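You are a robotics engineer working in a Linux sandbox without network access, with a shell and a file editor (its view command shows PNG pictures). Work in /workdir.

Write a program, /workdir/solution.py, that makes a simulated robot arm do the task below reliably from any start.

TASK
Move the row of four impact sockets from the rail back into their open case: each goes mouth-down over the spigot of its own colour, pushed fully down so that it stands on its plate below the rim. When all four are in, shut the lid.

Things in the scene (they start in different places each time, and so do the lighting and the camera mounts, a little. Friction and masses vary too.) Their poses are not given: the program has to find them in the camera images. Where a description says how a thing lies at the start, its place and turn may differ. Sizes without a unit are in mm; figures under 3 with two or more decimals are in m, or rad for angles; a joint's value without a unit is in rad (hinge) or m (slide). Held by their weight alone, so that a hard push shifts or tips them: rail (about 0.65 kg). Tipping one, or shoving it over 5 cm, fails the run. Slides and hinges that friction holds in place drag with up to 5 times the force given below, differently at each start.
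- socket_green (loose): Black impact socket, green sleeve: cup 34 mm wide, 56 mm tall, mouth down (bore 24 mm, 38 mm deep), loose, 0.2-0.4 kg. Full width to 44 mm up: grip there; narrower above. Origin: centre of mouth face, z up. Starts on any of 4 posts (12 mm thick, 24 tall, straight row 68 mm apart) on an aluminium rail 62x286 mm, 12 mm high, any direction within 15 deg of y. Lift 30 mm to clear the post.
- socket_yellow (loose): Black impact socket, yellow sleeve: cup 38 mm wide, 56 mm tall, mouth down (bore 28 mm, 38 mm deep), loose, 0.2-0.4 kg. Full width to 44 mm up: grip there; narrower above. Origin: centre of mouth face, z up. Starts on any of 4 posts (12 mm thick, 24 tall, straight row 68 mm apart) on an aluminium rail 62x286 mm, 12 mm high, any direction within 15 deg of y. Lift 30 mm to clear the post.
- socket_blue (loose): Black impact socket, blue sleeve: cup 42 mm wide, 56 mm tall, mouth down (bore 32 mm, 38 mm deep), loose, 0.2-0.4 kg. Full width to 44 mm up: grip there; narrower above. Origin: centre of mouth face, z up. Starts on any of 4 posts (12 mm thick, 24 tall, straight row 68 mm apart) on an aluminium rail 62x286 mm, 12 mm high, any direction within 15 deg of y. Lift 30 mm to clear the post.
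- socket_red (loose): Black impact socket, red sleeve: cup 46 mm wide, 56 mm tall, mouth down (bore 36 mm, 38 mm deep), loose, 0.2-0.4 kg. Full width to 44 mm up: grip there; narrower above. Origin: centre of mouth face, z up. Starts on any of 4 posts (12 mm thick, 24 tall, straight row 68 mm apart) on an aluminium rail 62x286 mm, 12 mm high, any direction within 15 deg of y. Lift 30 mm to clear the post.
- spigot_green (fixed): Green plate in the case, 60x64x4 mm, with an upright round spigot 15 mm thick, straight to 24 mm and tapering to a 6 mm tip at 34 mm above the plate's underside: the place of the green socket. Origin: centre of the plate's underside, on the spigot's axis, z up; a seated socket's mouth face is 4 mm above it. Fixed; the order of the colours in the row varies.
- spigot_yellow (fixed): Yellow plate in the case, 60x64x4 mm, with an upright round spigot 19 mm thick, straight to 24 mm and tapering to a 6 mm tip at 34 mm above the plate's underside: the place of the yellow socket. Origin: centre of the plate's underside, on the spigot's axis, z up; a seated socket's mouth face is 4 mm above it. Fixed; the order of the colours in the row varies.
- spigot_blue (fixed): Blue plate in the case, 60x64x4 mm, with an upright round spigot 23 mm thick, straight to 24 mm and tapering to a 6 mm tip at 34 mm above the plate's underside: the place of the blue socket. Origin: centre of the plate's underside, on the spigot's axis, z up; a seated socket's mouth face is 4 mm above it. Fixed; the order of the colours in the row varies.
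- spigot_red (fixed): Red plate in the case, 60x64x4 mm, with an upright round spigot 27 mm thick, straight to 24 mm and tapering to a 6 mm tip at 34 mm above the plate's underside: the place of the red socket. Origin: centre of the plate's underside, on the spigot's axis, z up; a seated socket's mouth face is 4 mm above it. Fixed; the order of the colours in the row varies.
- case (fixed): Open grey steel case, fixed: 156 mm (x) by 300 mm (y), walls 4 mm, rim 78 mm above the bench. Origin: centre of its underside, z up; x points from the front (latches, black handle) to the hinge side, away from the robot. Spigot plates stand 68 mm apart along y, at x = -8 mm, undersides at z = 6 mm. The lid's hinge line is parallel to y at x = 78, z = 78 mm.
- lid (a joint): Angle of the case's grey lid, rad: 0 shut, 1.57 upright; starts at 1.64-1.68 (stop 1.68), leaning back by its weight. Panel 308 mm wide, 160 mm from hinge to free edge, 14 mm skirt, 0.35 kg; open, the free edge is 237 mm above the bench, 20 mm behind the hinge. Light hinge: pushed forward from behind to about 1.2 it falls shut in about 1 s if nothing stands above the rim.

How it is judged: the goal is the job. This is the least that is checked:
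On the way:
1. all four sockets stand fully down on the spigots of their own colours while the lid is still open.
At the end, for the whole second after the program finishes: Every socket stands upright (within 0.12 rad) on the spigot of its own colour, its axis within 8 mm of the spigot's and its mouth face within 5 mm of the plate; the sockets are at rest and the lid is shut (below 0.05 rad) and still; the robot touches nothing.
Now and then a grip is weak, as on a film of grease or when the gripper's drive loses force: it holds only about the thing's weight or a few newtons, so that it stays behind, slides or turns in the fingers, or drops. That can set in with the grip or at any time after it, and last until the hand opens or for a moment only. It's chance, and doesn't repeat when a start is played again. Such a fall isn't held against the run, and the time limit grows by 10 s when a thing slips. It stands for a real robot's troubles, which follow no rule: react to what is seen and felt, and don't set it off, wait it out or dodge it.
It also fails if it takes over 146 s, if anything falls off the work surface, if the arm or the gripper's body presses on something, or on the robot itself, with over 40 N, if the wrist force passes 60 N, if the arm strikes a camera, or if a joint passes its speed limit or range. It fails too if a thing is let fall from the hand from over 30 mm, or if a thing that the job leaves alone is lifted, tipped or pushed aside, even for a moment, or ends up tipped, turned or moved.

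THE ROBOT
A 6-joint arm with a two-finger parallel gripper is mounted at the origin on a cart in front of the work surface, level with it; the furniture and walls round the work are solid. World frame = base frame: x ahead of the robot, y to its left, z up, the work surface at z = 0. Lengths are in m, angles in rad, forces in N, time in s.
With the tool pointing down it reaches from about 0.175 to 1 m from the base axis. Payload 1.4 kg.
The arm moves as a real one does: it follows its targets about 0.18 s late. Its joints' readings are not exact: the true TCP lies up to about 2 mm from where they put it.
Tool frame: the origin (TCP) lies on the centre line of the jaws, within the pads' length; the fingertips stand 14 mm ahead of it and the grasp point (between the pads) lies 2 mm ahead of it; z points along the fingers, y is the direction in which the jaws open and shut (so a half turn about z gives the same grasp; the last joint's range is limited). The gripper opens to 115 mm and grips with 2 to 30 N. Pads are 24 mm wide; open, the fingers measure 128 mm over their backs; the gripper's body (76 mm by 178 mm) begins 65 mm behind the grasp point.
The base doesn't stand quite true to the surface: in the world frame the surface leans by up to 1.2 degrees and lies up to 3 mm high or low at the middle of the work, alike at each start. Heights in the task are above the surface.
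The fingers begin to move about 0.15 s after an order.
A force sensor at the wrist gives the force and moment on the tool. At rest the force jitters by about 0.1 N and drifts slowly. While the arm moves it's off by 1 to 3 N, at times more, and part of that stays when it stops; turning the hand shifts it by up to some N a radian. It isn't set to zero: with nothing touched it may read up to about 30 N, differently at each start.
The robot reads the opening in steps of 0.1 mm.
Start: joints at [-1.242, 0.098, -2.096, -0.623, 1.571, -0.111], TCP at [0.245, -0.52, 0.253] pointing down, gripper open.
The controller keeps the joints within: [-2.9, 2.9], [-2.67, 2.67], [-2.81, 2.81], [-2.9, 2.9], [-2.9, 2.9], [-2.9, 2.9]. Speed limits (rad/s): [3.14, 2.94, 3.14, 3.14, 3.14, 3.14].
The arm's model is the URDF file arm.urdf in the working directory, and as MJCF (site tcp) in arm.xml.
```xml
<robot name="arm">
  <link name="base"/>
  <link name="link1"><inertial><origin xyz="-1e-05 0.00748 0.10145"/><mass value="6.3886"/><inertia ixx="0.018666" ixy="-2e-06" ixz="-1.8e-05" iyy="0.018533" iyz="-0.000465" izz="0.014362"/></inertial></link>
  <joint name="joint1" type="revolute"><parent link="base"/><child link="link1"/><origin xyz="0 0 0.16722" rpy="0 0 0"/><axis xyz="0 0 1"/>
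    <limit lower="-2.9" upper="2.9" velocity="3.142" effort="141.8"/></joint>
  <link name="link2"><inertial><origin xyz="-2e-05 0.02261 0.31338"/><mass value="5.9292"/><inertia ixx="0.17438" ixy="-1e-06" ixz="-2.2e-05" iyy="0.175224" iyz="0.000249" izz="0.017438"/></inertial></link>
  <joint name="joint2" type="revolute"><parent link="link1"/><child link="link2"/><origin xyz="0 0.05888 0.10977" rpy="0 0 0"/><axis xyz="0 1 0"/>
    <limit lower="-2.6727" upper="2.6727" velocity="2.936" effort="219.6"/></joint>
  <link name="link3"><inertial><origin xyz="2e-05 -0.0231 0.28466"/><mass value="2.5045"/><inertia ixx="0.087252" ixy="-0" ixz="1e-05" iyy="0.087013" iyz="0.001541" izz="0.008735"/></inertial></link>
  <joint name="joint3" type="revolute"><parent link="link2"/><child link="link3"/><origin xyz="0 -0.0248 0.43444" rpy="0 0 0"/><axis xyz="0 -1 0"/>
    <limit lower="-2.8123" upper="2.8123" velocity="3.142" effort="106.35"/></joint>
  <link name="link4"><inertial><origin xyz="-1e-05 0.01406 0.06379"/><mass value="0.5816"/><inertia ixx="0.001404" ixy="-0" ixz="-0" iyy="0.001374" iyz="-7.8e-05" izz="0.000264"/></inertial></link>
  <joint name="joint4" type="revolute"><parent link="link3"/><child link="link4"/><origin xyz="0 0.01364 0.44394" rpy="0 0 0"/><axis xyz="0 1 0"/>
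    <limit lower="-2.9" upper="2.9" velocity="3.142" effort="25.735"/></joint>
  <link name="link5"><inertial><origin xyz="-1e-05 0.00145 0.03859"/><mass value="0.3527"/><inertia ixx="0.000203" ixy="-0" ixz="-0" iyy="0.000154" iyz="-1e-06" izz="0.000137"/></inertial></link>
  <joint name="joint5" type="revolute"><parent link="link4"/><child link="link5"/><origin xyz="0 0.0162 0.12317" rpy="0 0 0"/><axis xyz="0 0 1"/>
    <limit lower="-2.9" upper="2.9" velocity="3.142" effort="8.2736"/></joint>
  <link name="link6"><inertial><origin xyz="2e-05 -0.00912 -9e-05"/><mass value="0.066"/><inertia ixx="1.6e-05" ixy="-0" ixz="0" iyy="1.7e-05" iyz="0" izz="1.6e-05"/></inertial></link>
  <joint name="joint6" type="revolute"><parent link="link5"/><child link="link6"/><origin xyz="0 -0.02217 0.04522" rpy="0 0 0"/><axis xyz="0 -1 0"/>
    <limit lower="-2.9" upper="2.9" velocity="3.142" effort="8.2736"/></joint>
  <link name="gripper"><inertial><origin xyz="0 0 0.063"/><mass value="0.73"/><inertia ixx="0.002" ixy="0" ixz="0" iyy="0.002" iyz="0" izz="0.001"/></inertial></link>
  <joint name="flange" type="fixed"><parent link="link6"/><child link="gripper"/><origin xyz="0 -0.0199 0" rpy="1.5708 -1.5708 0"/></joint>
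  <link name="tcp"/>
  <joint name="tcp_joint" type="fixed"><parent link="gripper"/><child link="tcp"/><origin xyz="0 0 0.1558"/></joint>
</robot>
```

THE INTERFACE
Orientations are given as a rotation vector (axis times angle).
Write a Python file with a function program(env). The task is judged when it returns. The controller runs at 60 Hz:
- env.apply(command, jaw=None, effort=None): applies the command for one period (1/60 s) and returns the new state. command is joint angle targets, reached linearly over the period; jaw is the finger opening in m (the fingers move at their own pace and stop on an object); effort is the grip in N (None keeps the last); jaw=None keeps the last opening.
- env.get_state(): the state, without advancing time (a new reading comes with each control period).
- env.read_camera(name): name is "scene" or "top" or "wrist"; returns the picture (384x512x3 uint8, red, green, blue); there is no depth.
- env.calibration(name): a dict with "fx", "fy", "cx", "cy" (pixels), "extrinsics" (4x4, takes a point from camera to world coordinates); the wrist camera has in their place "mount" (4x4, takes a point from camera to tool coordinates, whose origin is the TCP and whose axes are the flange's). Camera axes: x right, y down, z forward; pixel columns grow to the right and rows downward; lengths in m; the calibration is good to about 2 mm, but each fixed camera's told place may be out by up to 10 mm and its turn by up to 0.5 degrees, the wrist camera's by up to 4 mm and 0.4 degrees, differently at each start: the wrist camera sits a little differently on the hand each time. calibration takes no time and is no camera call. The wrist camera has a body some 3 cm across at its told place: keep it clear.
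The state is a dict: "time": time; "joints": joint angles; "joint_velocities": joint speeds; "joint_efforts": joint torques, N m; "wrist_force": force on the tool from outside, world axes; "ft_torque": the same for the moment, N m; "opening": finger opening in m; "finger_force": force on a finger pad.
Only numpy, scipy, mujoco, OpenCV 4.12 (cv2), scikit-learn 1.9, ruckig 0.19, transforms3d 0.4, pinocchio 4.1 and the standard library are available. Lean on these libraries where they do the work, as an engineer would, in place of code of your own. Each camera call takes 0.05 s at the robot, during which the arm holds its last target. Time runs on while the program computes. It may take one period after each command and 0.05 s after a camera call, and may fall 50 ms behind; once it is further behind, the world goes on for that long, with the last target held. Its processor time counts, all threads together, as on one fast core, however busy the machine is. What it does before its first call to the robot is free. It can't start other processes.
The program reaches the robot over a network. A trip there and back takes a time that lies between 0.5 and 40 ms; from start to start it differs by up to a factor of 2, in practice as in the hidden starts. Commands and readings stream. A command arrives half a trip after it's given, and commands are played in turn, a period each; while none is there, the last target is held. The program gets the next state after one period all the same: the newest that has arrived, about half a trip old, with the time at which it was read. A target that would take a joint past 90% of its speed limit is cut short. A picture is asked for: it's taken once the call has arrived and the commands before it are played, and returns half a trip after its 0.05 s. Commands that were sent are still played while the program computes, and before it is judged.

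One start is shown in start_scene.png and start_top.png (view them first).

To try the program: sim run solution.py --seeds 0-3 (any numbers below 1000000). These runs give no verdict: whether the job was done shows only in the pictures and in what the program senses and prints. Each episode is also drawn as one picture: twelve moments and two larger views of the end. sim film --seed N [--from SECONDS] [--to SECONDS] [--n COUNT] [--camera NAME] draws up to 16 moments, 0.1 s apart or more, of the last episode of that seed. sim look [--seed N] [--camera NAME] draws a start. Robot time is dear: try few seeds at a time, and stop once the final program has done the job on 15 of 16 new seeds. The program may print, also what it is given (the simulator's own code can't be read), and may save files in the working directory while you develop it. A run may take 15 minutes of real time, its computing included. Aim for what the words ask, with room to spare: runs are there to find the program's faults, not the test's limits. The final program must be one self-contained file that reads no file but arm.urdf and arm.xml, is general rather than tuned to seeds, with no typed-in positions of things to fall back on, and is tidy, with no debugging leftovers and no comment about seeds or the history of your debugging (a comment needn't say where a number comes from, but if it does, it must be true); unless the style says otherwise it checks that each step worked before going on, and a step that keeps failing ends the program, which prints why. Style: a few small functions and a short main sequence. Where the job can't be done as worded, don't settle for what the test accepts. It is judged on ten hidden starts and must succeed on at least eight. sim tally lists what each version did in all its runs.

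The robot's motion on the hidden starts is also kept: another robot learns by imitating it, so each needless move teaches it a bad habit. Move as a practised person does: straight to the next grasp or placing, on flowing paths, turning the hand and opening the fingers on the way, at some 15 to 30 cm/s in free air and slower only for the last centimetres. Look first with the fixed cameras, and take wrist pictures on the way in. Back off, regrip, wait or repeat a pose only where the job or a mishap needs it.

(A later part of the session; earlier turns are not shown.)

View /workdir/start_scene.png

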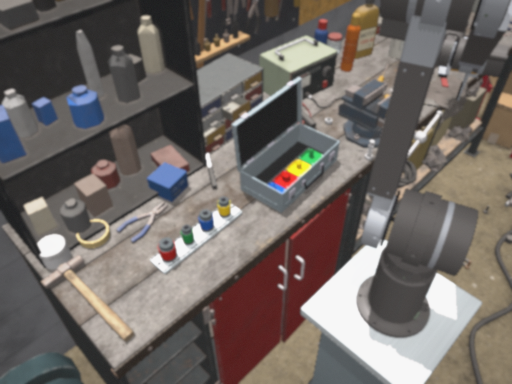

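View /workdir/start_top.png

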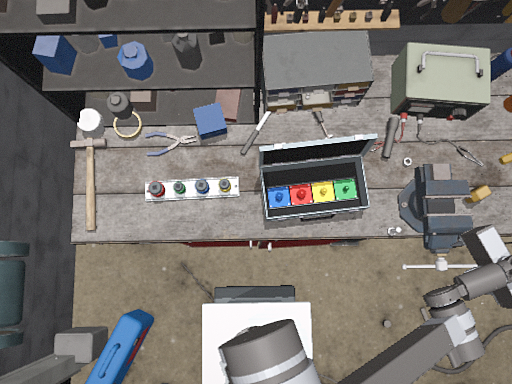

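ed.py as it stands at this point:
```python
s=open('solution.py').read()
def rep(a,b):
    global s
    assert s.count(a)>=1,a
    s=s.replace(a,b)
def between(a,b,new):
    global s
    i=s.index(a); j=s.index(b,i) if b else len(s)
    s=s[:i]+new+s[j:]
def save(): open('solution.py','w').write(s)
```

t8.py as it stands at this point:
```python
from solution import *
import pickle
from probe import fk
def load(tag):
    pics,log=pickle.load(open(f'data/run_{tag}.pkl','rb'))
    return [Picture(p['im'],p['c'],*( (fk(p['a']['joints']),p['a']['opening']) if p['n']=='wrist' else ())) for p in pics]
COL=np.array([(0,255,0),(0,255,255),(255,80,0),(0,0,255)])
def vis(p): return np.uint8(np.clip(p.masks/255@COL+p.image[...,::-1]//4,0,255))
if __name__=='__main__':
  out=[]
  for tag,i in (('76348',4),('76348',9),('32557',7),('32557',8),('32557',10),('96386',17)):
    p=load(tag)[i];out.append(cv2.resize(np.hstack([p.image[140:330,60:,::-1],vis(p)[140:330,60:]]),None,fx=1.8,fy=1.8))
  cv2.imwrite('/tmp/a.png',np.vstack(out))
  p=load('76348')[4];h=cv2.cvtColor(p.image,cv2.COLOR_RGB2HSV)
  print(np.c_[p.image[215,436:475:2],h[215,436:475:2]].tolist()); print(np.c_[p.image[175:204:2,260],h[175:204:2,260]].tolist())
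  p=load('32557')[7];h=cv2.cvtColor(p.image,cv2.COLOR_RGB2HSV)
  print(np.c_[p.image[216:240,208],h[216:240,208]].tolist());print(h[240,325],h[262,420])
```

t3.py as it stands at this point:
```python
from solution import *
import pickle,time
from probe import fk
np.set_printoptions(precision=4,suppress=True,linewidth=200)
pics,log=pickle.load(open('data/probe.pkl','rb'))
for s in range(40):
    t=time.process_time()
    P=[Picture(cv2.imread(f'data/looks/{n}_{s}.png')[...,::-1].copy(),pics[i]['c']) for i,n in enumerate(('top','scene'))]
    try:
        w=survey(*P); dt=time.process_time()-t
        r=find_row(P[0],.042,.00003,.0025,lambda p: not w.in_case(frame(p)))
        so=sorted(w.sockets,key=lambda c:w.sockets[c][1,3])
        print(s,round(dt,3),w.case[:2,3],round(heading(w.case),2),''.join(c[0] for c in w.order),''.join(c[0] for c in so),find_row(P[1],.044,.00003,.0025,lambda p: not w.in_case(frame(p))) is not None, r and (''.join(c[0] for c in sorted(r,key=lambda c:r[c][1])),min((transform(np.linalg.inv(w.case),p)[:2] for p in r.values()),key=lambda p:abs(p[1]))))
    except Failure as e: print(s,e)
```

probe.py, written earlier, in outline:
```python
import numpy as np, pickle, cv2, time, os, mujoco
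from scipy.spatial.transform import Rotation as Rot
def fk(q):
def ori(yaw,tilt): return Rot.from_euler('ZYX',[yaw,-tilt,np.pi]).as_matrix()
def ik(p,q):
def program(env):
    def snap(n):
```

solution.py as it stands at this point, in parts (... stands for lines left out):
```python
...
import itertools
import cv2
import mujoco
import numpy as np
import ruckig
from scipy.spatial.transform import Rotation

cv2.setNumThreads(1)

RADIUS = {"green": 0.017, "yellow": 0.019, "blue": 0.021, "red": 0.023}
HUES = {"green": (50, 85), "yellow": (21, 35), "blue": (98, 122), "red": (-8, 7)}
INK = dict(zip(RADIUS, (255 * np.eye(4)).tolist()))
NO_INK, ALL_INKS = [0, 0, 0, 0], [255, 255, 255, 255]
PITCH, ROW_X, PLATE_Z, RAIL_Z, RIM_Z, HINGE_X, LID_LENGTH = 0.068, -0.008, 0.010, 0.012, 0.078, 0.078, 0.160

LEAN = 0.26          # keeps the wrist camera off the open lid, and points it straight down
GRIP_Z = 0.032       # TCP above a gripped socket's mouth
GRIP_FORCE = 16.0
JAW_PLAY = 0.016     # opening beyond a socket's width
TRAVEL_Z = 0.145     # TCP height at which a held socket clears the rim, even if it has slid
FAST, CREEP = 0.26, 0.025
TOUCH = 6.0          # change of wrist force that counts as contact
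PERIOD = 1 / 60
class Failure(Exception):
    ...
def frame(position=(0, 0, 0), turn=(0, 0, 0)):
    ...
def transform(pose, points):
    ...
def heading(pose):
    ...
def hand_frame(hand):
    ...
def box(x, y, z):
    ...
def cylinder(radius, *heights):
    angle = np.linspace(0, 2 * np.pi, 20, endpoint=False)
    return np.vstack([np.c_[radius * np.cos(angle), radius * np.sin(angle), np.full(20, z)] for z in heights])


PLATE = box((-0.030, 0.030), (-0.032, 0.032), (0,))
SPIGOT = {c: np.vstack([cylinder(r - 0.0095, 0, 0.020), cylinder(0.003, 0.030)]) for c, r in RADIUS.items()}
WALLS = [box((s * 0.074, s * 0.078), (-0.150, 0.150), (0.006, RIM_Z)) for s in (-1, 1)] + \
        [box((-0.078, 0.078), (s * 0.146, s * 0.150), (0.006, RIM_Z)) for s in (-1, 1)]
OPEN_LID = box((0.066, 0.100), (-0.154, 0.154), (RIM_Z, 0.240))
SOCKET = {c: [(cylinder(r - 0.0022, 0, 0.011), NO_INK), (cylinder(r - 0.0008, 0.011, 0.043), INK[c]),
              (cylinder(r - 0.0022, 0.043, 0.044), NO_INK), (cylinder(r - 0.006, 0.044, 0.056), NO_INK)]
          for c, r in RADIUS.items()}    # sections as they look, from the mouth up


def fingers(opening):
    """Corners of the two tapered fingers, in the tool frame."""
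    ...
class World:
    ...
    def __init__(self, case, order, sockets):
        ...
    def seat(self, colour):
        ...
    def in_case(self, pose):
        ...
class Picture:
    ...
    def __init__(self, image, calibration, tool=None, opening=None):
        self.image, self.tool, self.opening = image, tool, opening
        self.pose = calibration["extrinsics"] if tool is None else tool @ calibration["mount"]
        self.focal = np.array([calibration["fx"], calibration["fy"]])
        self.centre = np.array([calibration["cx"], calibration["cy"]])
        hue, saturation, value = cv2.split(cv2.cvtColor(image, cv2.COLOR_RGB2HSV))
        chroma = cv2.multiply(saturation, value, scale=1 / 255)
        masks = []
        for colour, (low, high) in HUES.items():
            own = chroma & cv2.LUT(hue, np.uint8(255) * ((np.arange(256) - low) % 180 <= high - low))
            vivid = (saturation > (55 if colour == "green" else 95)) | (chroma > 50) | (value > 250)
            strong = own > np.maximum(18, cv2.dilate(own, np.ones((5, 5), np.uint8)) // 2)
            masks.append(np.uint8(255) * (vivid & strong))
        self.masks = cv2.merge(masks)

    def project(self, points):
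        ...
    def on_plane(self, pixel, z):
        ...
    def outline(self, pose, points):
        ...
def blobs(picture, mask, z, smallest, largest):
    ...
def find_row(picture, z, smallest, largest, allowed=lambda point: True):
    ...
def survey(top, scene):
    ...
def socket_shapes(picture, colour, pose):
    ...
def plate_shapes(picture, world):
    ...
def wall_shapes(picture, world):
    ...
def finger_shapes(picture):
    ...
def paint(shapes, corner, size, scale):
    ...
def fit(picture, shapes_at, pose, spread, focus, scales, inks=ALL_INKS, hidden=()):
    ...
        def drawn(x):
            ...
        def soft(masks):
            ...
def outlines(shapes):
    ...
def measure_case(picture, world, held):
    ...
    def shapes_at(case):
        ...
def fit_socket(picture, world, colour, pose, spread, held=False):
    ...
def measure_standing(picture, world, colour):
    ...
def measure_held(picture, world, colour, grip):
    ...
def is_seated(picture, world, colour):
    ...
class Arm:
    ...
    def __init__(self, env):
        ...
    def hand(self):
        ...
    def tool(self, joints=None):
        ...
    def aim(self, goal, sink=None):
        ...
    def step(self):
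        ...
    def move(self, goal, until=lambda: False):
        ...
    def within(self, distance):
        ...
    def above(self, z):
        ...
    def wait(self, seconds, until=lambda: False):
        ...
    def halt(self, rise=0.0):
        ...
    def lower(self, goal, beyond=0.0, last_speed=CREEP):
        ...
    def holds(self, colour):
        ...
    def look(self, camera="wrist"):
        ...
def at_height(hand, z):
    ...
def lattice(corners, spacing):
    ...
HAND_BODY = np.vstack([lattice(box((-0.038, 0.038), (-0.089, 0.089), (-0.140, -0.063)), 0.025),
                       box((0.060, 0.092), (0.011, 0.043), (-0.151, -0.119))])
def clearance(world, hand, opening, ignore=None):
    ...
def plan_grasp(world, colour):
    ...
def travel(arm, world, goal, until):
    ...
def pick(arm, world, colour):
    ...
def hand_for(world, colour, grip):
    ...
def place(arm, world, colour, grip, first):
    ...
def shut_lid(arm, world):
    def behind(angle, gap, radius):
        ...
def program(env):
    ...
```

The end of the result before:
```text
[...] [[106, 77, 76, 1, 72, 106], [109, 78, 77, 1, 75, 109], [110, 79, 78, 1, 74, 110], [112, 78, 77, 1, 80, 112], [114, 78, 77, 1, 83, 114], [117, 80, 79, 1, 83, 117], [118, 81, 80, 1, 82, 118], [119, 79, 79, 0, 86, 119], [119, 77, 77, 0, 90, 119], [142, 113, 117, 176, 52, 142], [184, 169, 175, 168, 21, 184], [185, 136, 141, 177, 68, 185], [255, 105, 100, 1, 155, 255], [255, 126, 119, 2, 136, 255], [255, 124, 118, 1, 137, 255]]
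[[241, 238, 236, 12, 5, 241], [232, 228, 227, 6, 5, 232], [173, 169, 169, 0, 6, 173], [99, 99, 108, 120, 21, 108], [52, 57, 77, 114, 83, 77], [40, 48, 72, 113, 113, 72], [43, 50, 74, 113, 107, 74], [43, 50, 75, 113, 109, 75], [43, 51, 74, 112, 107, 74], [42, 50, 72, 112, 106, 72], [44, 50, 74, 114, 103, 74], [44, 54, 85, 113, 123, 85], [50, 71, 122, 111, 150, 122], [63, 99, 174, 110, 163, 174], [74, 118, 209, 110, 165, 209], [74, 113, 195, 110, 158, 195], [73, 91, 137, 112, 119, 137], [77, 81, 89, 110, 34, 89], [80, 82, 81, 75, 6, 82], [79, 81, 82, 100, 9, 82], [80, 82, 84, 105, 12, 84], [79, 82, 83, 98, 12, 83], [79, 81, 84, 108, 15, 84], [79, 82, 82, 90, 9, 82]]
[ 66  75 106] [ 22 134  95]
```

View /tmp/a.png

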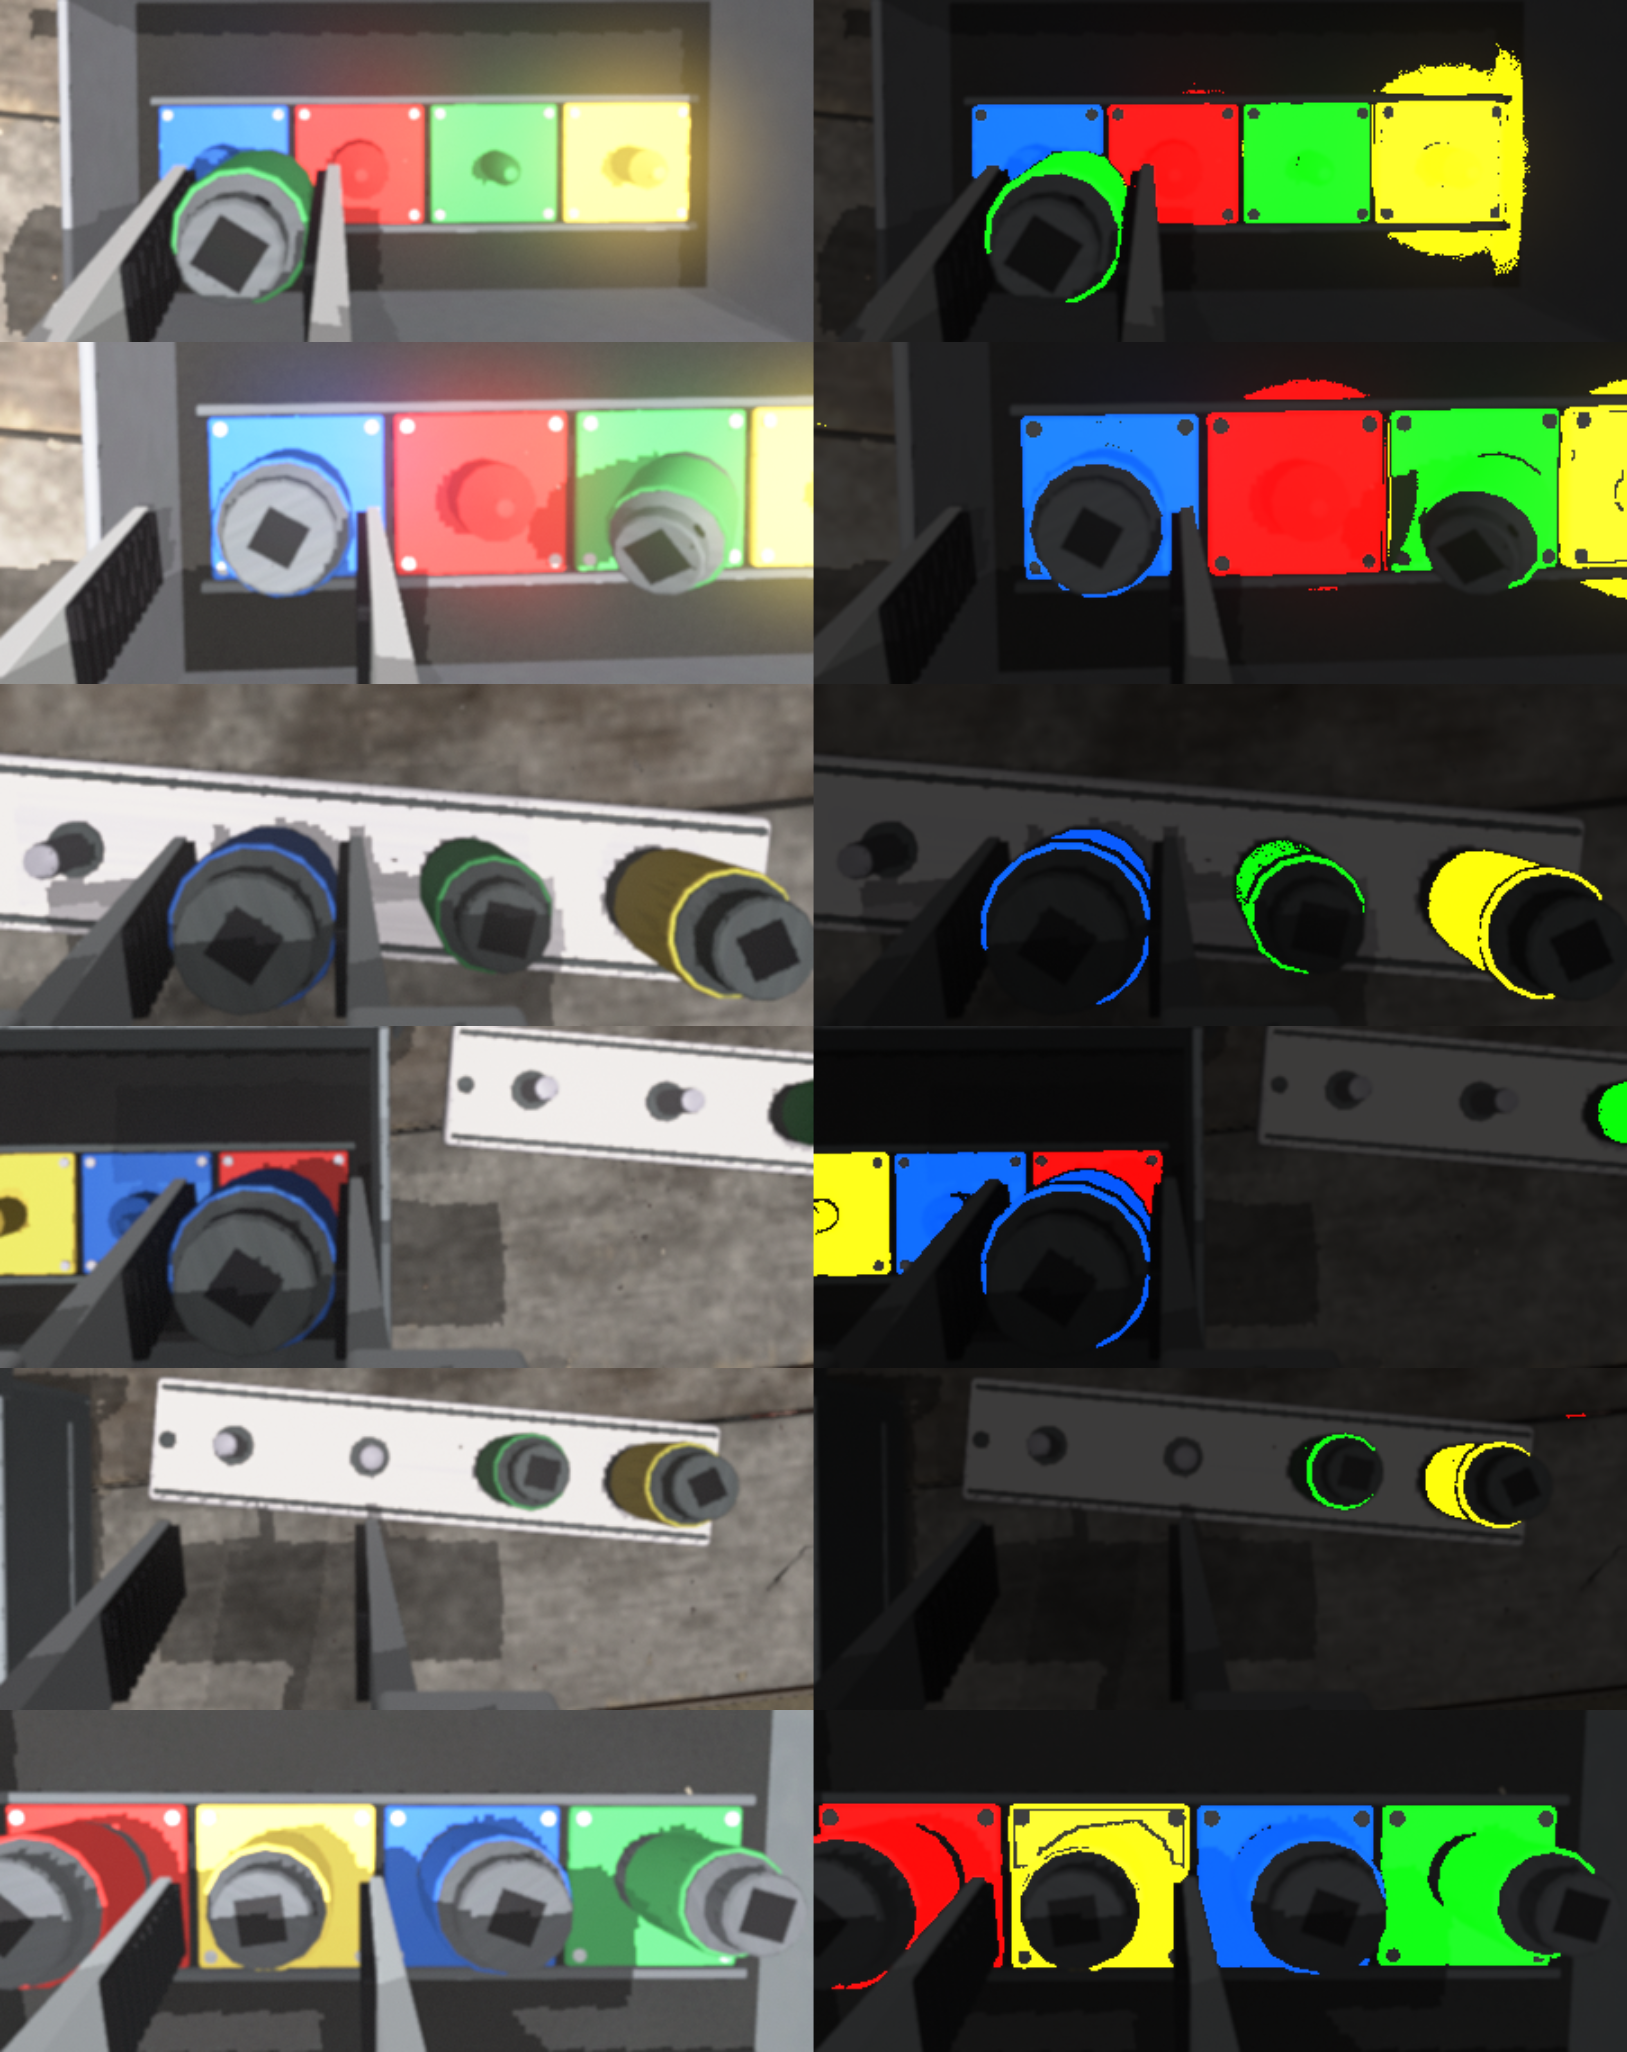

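```bash
cd /workdir; python - <<'E'
from ed import *
between("        masks = []\n","        self.masks =",'''        masks, patch = [], np.ones((5, 5), np.uint8)
        for low, high, palest in HUES.values():
            own = chroma & cv2.LUT(hue, np.uint8(255) * ((np.arange(256) - low) % 180 <= high - low))
            vivid = (own > 11) & ((saturation > palest) | (own > 50) | (value > 250))
            # Cutting at half the local chroma puts blurred edges in their true place.
            sharp = np.uint8(255) * (vivid & (own > cv2.dilate(own, patch) // 2))
            masks.append(cv2.morphologyEx(sharp, cv2.MORPH_CLOSE, patch) * vivid)
''')
rep('HUES = {"green": (50, 85), "yellow": (21, 35), "blue": (98, 122), "red": (-8, 7)}','HUES = {"green": (56, 82, 42), "yellow": (20, 35, 100), "blue": (100, 122, 75), "red": (-8, 6, 95)}  # hue range, least saturation')
rep("r - 0.0022","r - 0.0018");rep("r - 0.0008","r - 0.0004")
save()
E
python t8.py; python t3.py | awk '{print $NF=="None"?"TOPFAIL":"", $0}' | grep -c True; python t3.py | grep -E "None|False|not"
cat > t9.py <<'E'
from t8 import *
import time
np.set_printoptions(precision=4,suppress=True,linewidth=200)
for tag in ('96386','76348','91512','32557'):
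    P=load(tag);w=survey(P[0],P[1]);print('==',tag)
    for n,c in enumerate(sorted(RADIUS,key=lambda c:np.linalg.norm(w.sockets[c][:3,3]-w.case[:3,3]))):
        i=2+4*n; measure_standing(P[i],w,c)
        if tag=='32557' and n==2: break
        del w.sockets[c]
        g=measure_held(P[i+1],w,c,np.linalg.inv(hand_frame([0,0,GRIP_Z,0,LEAN])))
        if n==0: measure_case(P[i+2],w,(c,g))
        measure_held(P[i+2],w,c,g); w.sockets[c]=w.seat(c); is_seated(P[i+3],w,c)
import probe
for x in (.33,.35,.37,.39):
  for z in (.04,.145,.25):
    o=[]
    for l in (0,.15,.26):
        q=np.array([0,0,-2.4,-.6,1.57,0.])
        for _ in range(5): q=probe.ik(np.array([x,0,z,0,l]),q)
        o.append(q[2])
    print(x,z,np.round(o,2))
E
python t9.py
```

View /tmp/a.png

```text
[[255, 255, 185, 30, 70, 255], [255, 255, 184, 30, 71, 255], [255, 255, 184, 30, 71, 255], [255, 255, 126, 30, 129, 255], [154, 131, 69, 22, 141, 154], [153, 130, 70, 22, 138, 153], [151, 128, 69, 22, 138, 151], [147, 125, 69, 22, 135, 147], [144, 124, 70, 22, 131, 144], [154, 137, 99, 21, 91, 154], [155, 140, 107, 21, 79, 155], [154, 139, 107, 20, 78, 154], [148, 134, 105, 20, 74, 148], [147, 133, 105, 20, 73, 147], [144, 130, 104, 20, 71, 144], [141, 129, 105, 20, 65, 141], [137, 124, 102, 19, 65, 137], [133, 123, 101, 21, 61, 133], [131, 120, 100, 19, 60, 131], [127, 118, 100, 20, 54, 127]]
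[[106, 77, 76, 1, 72, 106], [109, 78, 77, 1, 75, 109], [110, 79, 78, 1, 74, 110], [112, 78, 77, 1, 80, 112], [114, 78, 77, 1, 83, 114], [117, 80, 79, 1, 83, 117], [118, 81, 80, 1, 82, 118], [119, 79, 79, 0, 86, 119], [119, 77, 77, 0, 90, 119], [142, 113, 117, 176, 52, 142], [184, 169, 175, 168, 21, 184], [185, 136, 141, 177, 68, 185], [255, 105, 100, 1, 155, 255], [255, 126, 119, 2, 136, 255], [255, 124, 118, 1, 137, 255]]
[[241, 238, 236, 12, 5, 241], [232, 228, 227, 6, 5, 232], [173, 169, 169, 0, 6, 173], [99, 99, 108, 120, 21, 108], [52, 57, 77, 114, 83, 77], [40, 48, 72, 113, 113, 72], [43, 50, 74, 113, 107, 74], [43, 50, 75, 113, 109, 75], [43, 51, 74, 112, 107, 74], [42, 50, 72, 112, 106, 72], [44, 50, 74, 114, 103, 74], [44, 54, 85, 113, 123, 85], [50, 71, 122, 111, 150, 122], [63, 99, 174, 110, 163, 174], [74, 118, 209, 110, 165, 209], [74, 113, 195, 110, 158, 195], [73, 91, 137, 112, 119, 137], [77, 81, 89, 110, 34, 89], [80, 82, 81, 75, 6, 82], [79, 81, 82, 100, 9, 82], [80, 82, 84, 105, 12, 84], [79, 82, 83, 98, 12, 83], [79, 81, 84, 108, 15, 84], [79, 82, 82, 90, 9, 82]]
[ 66  75 106] [ 22 134  95]
40
== 96386
standing red [0.4259 0.0044 0.0088] 0.05427336
held red [ 0.001  -0.0035  0.0008] [ 0.0127 -0.0016  0.9999] 0.068399966
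case [ 0.4438  0.2453 -0.0006] -0.11185854476396649 0.050064467
held red [0.0007 0.0002 0.0072] [ 0.0172 -0.0026  0.9998] 0.1655967
seated red [0.0029 0.0006 0.0065] 0.081066616
standing green [ 0.4439 -0.0615  0.0094] 0.070233725
held green [ 0.0014 -0.0032 -0.0023] [ 0.009  -0.0025  1.    ] 0.07131207
held green [ 0.0035 -0.0001  0.0173] [ 0.0233 -0.0031  0.9997] 0.1958026
seated green [ 0.0037 -0.001   0.0031] 0.051656954
standing blue [ 0.461  -0.1274  0.008 ] 0.088888064
held blue [ 0.0004 -0.0032 -0.0025] [ 0.0105 -0.0036  0.9999] 0.07424762
held blue [0.0026 0.0001 0.0153] [ 0.0203 -0.0026  0.9998] 0.19257018
seated blue [ 0.0038 -0.0002  0.0043] 0.07616814
standing yellow [ 0.4782 -0.193   0.0087] 0.087062
held yellow [-0.0003 -0.0032 -0.0033] [-0.0004 -0.0027  1.    ] 0.06482829
held yellow [ 0.0025 -0.      0.0099] [ 0.0072 -0.0005  1.    ] 0.14670914
seated yellow [0.0027 0.0008 0.0027] 0.07549697
== 76348
standing green [0.4854 0.1909 0.01  ] 0.044364687
held green [0.     0.001  0.0007] [0.0026 0.0013 1.    ] 0.099956095
case [ 0.4901 -0.1507  0.0041] 0.12207569923553925 0.14941402
held green [-0.      0.0001 -0.0001] [-0.0072  0.0009  1.    ] 0.10118371
seated green [-0.0068  0.0114  0.004 ] 0.172594
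standing blue [0.5    0.2572 0.0106] 0.050735842
held blue [0.0002 0.0008 0.0023] [0.0043 0.0025 1.    ] 0.072463214
held blue [ 0.0004  0.0001 -0.    ] [-0.0187 -0.0017  0.9998] 0.06884694
seated blue [ 0.0131 -0.0101  0.0368] 0.77639043
standing red [0.5149 0.3232 0.0129] 0.054166503
held red [0.0001 0.0006 0.0012] [0.0051 0.0029 1.    ] 0.06434404
held red [0.0005 0.0001 0.0005] [-0.0182 -0.0008  0.9998] 0.0800633
seated red [ 0.0071 -0.0053  0.0214] 0.3936617
standing yellow [0.5297 0.3898 0.0135] 0.05932136
held yellow [ 0.0001  0.0009 -0.0002] [-0.0078  0.002   1.    ] 0.08882175
held yellow [0.0005 0.0001 0.0001] [-0.0218 -0.      0.9998] 0.10463777
seated yellow [ 0.0031 -0.0043  0.0249] 0.275472
== 91512
standing green [0.4351 0.1882 0.0108] 0.04387922
held green [ 0.0009 -0.0019  0.0012] [-0.0079  0.0024  1.    ] 0.0703194
case [ 0.474  -0.18   -0.0021] 0.022532772808402175 0.044383347
held green [-0.0002  0.0001  0.    ] [-0.0063  0.0015  1.    ] 0.077175975
seated green [ 0.0007 -0.0016 -0.0025] 0.05963112
standing red [0.4514 0.2527 0.014 ] 0.0448925
held red [ 0.0006 -0.0023  0.0018] [0.0044 0.0042 1.    ] 0.053392917
held red [-0.0001  0.0001 -0.0001] [-0.0065  0.0003  1.    ] 0.074524485
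seated red [ 0.0009 -0.0008 -0.0002] 0.0808595
standing yellow [0.4678 0.3196 0.0137] 0.07498535
held yellow [ 0.0007 -0.0018 -0.0001] [-0.011   0.0038  0.9999] 0.084473684
held yellow [0.0005 0.     0.0003] [-0.0188 -0.0002  0.9998] 0.09006083
seated yellow [ 0.0004 -0.0005 -0.0001] 0.04817434
standing blue [0.4846 0.3859 0.0141] 0.043640163
held blue [ 0.0005 -0.0022  0.002 ] [0.0001 0.0039 1.    ] 0.06517912
held blue [ 0.0004 -0.      0.0003] [-0.0167 -0.0001  0.9999] 0.07941934
seated blue [ 0.0018 -0.0003  0.0038] 0.3508716
== 32557
standing red [ 0.4999 -0.0315  0.0073] 0.09614636
held red [-0.0002 -0.002  -0.0014] [ 0.0175 -0.0005  0.9998] 0.07870131
case [ 0.4711  0.1993 -0.0042] -0.0970047732041017 0.034862757
held red [ 0.0013 -0.0001  0.0023] [-0.0279 -0.0041  0.9996] 0.14428513
seated red [0.0009 0.0019 0.0027] 0.08000553
standing blue [ 0.4874 -0.1007  0.0076] 0.13551715
held blue [-0.0026 -0.0019  0.0003] [ 0.0234 -0.0054  0.9997] 0.102970555
held blue [0.003  0.0009 0.0211] [ 0.0576 -0.0055  0.9983] 0.31160158
seated blue [0.0016 0.0017 0.0035] 0.081215546
standing green [ 0.4741 -0.167   0.0074] 0.12189332
0.33 0.04 [-2.78 -2.82 -2.82]
0.33 0.145 [-2.76 -2.84 -2.89]
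0.33 0.25 [-2.61 -2.7  -2.77]
0.35 0.04 [-2.73 -2.77 -2.78]
0.35 0.145 [-2.71 -2.79 -2.84]
0.35 0.25 [-2.58 -2.67 -2.73]
0.37 0.04 [-2.68 -2.73 -2.74]
0.37 0.145 [-2.67 -2.75 -2.8 ]
0.37 0.25 [-2.54 -2.63 -2.7 ]
0.39 0.04 [-2.64 -2.68 -2.7 ]
0.39 0.145 [-2.62 -2.7  -2.75]
0.39 0.25 [-2.5  -2.6  -2.66]
```

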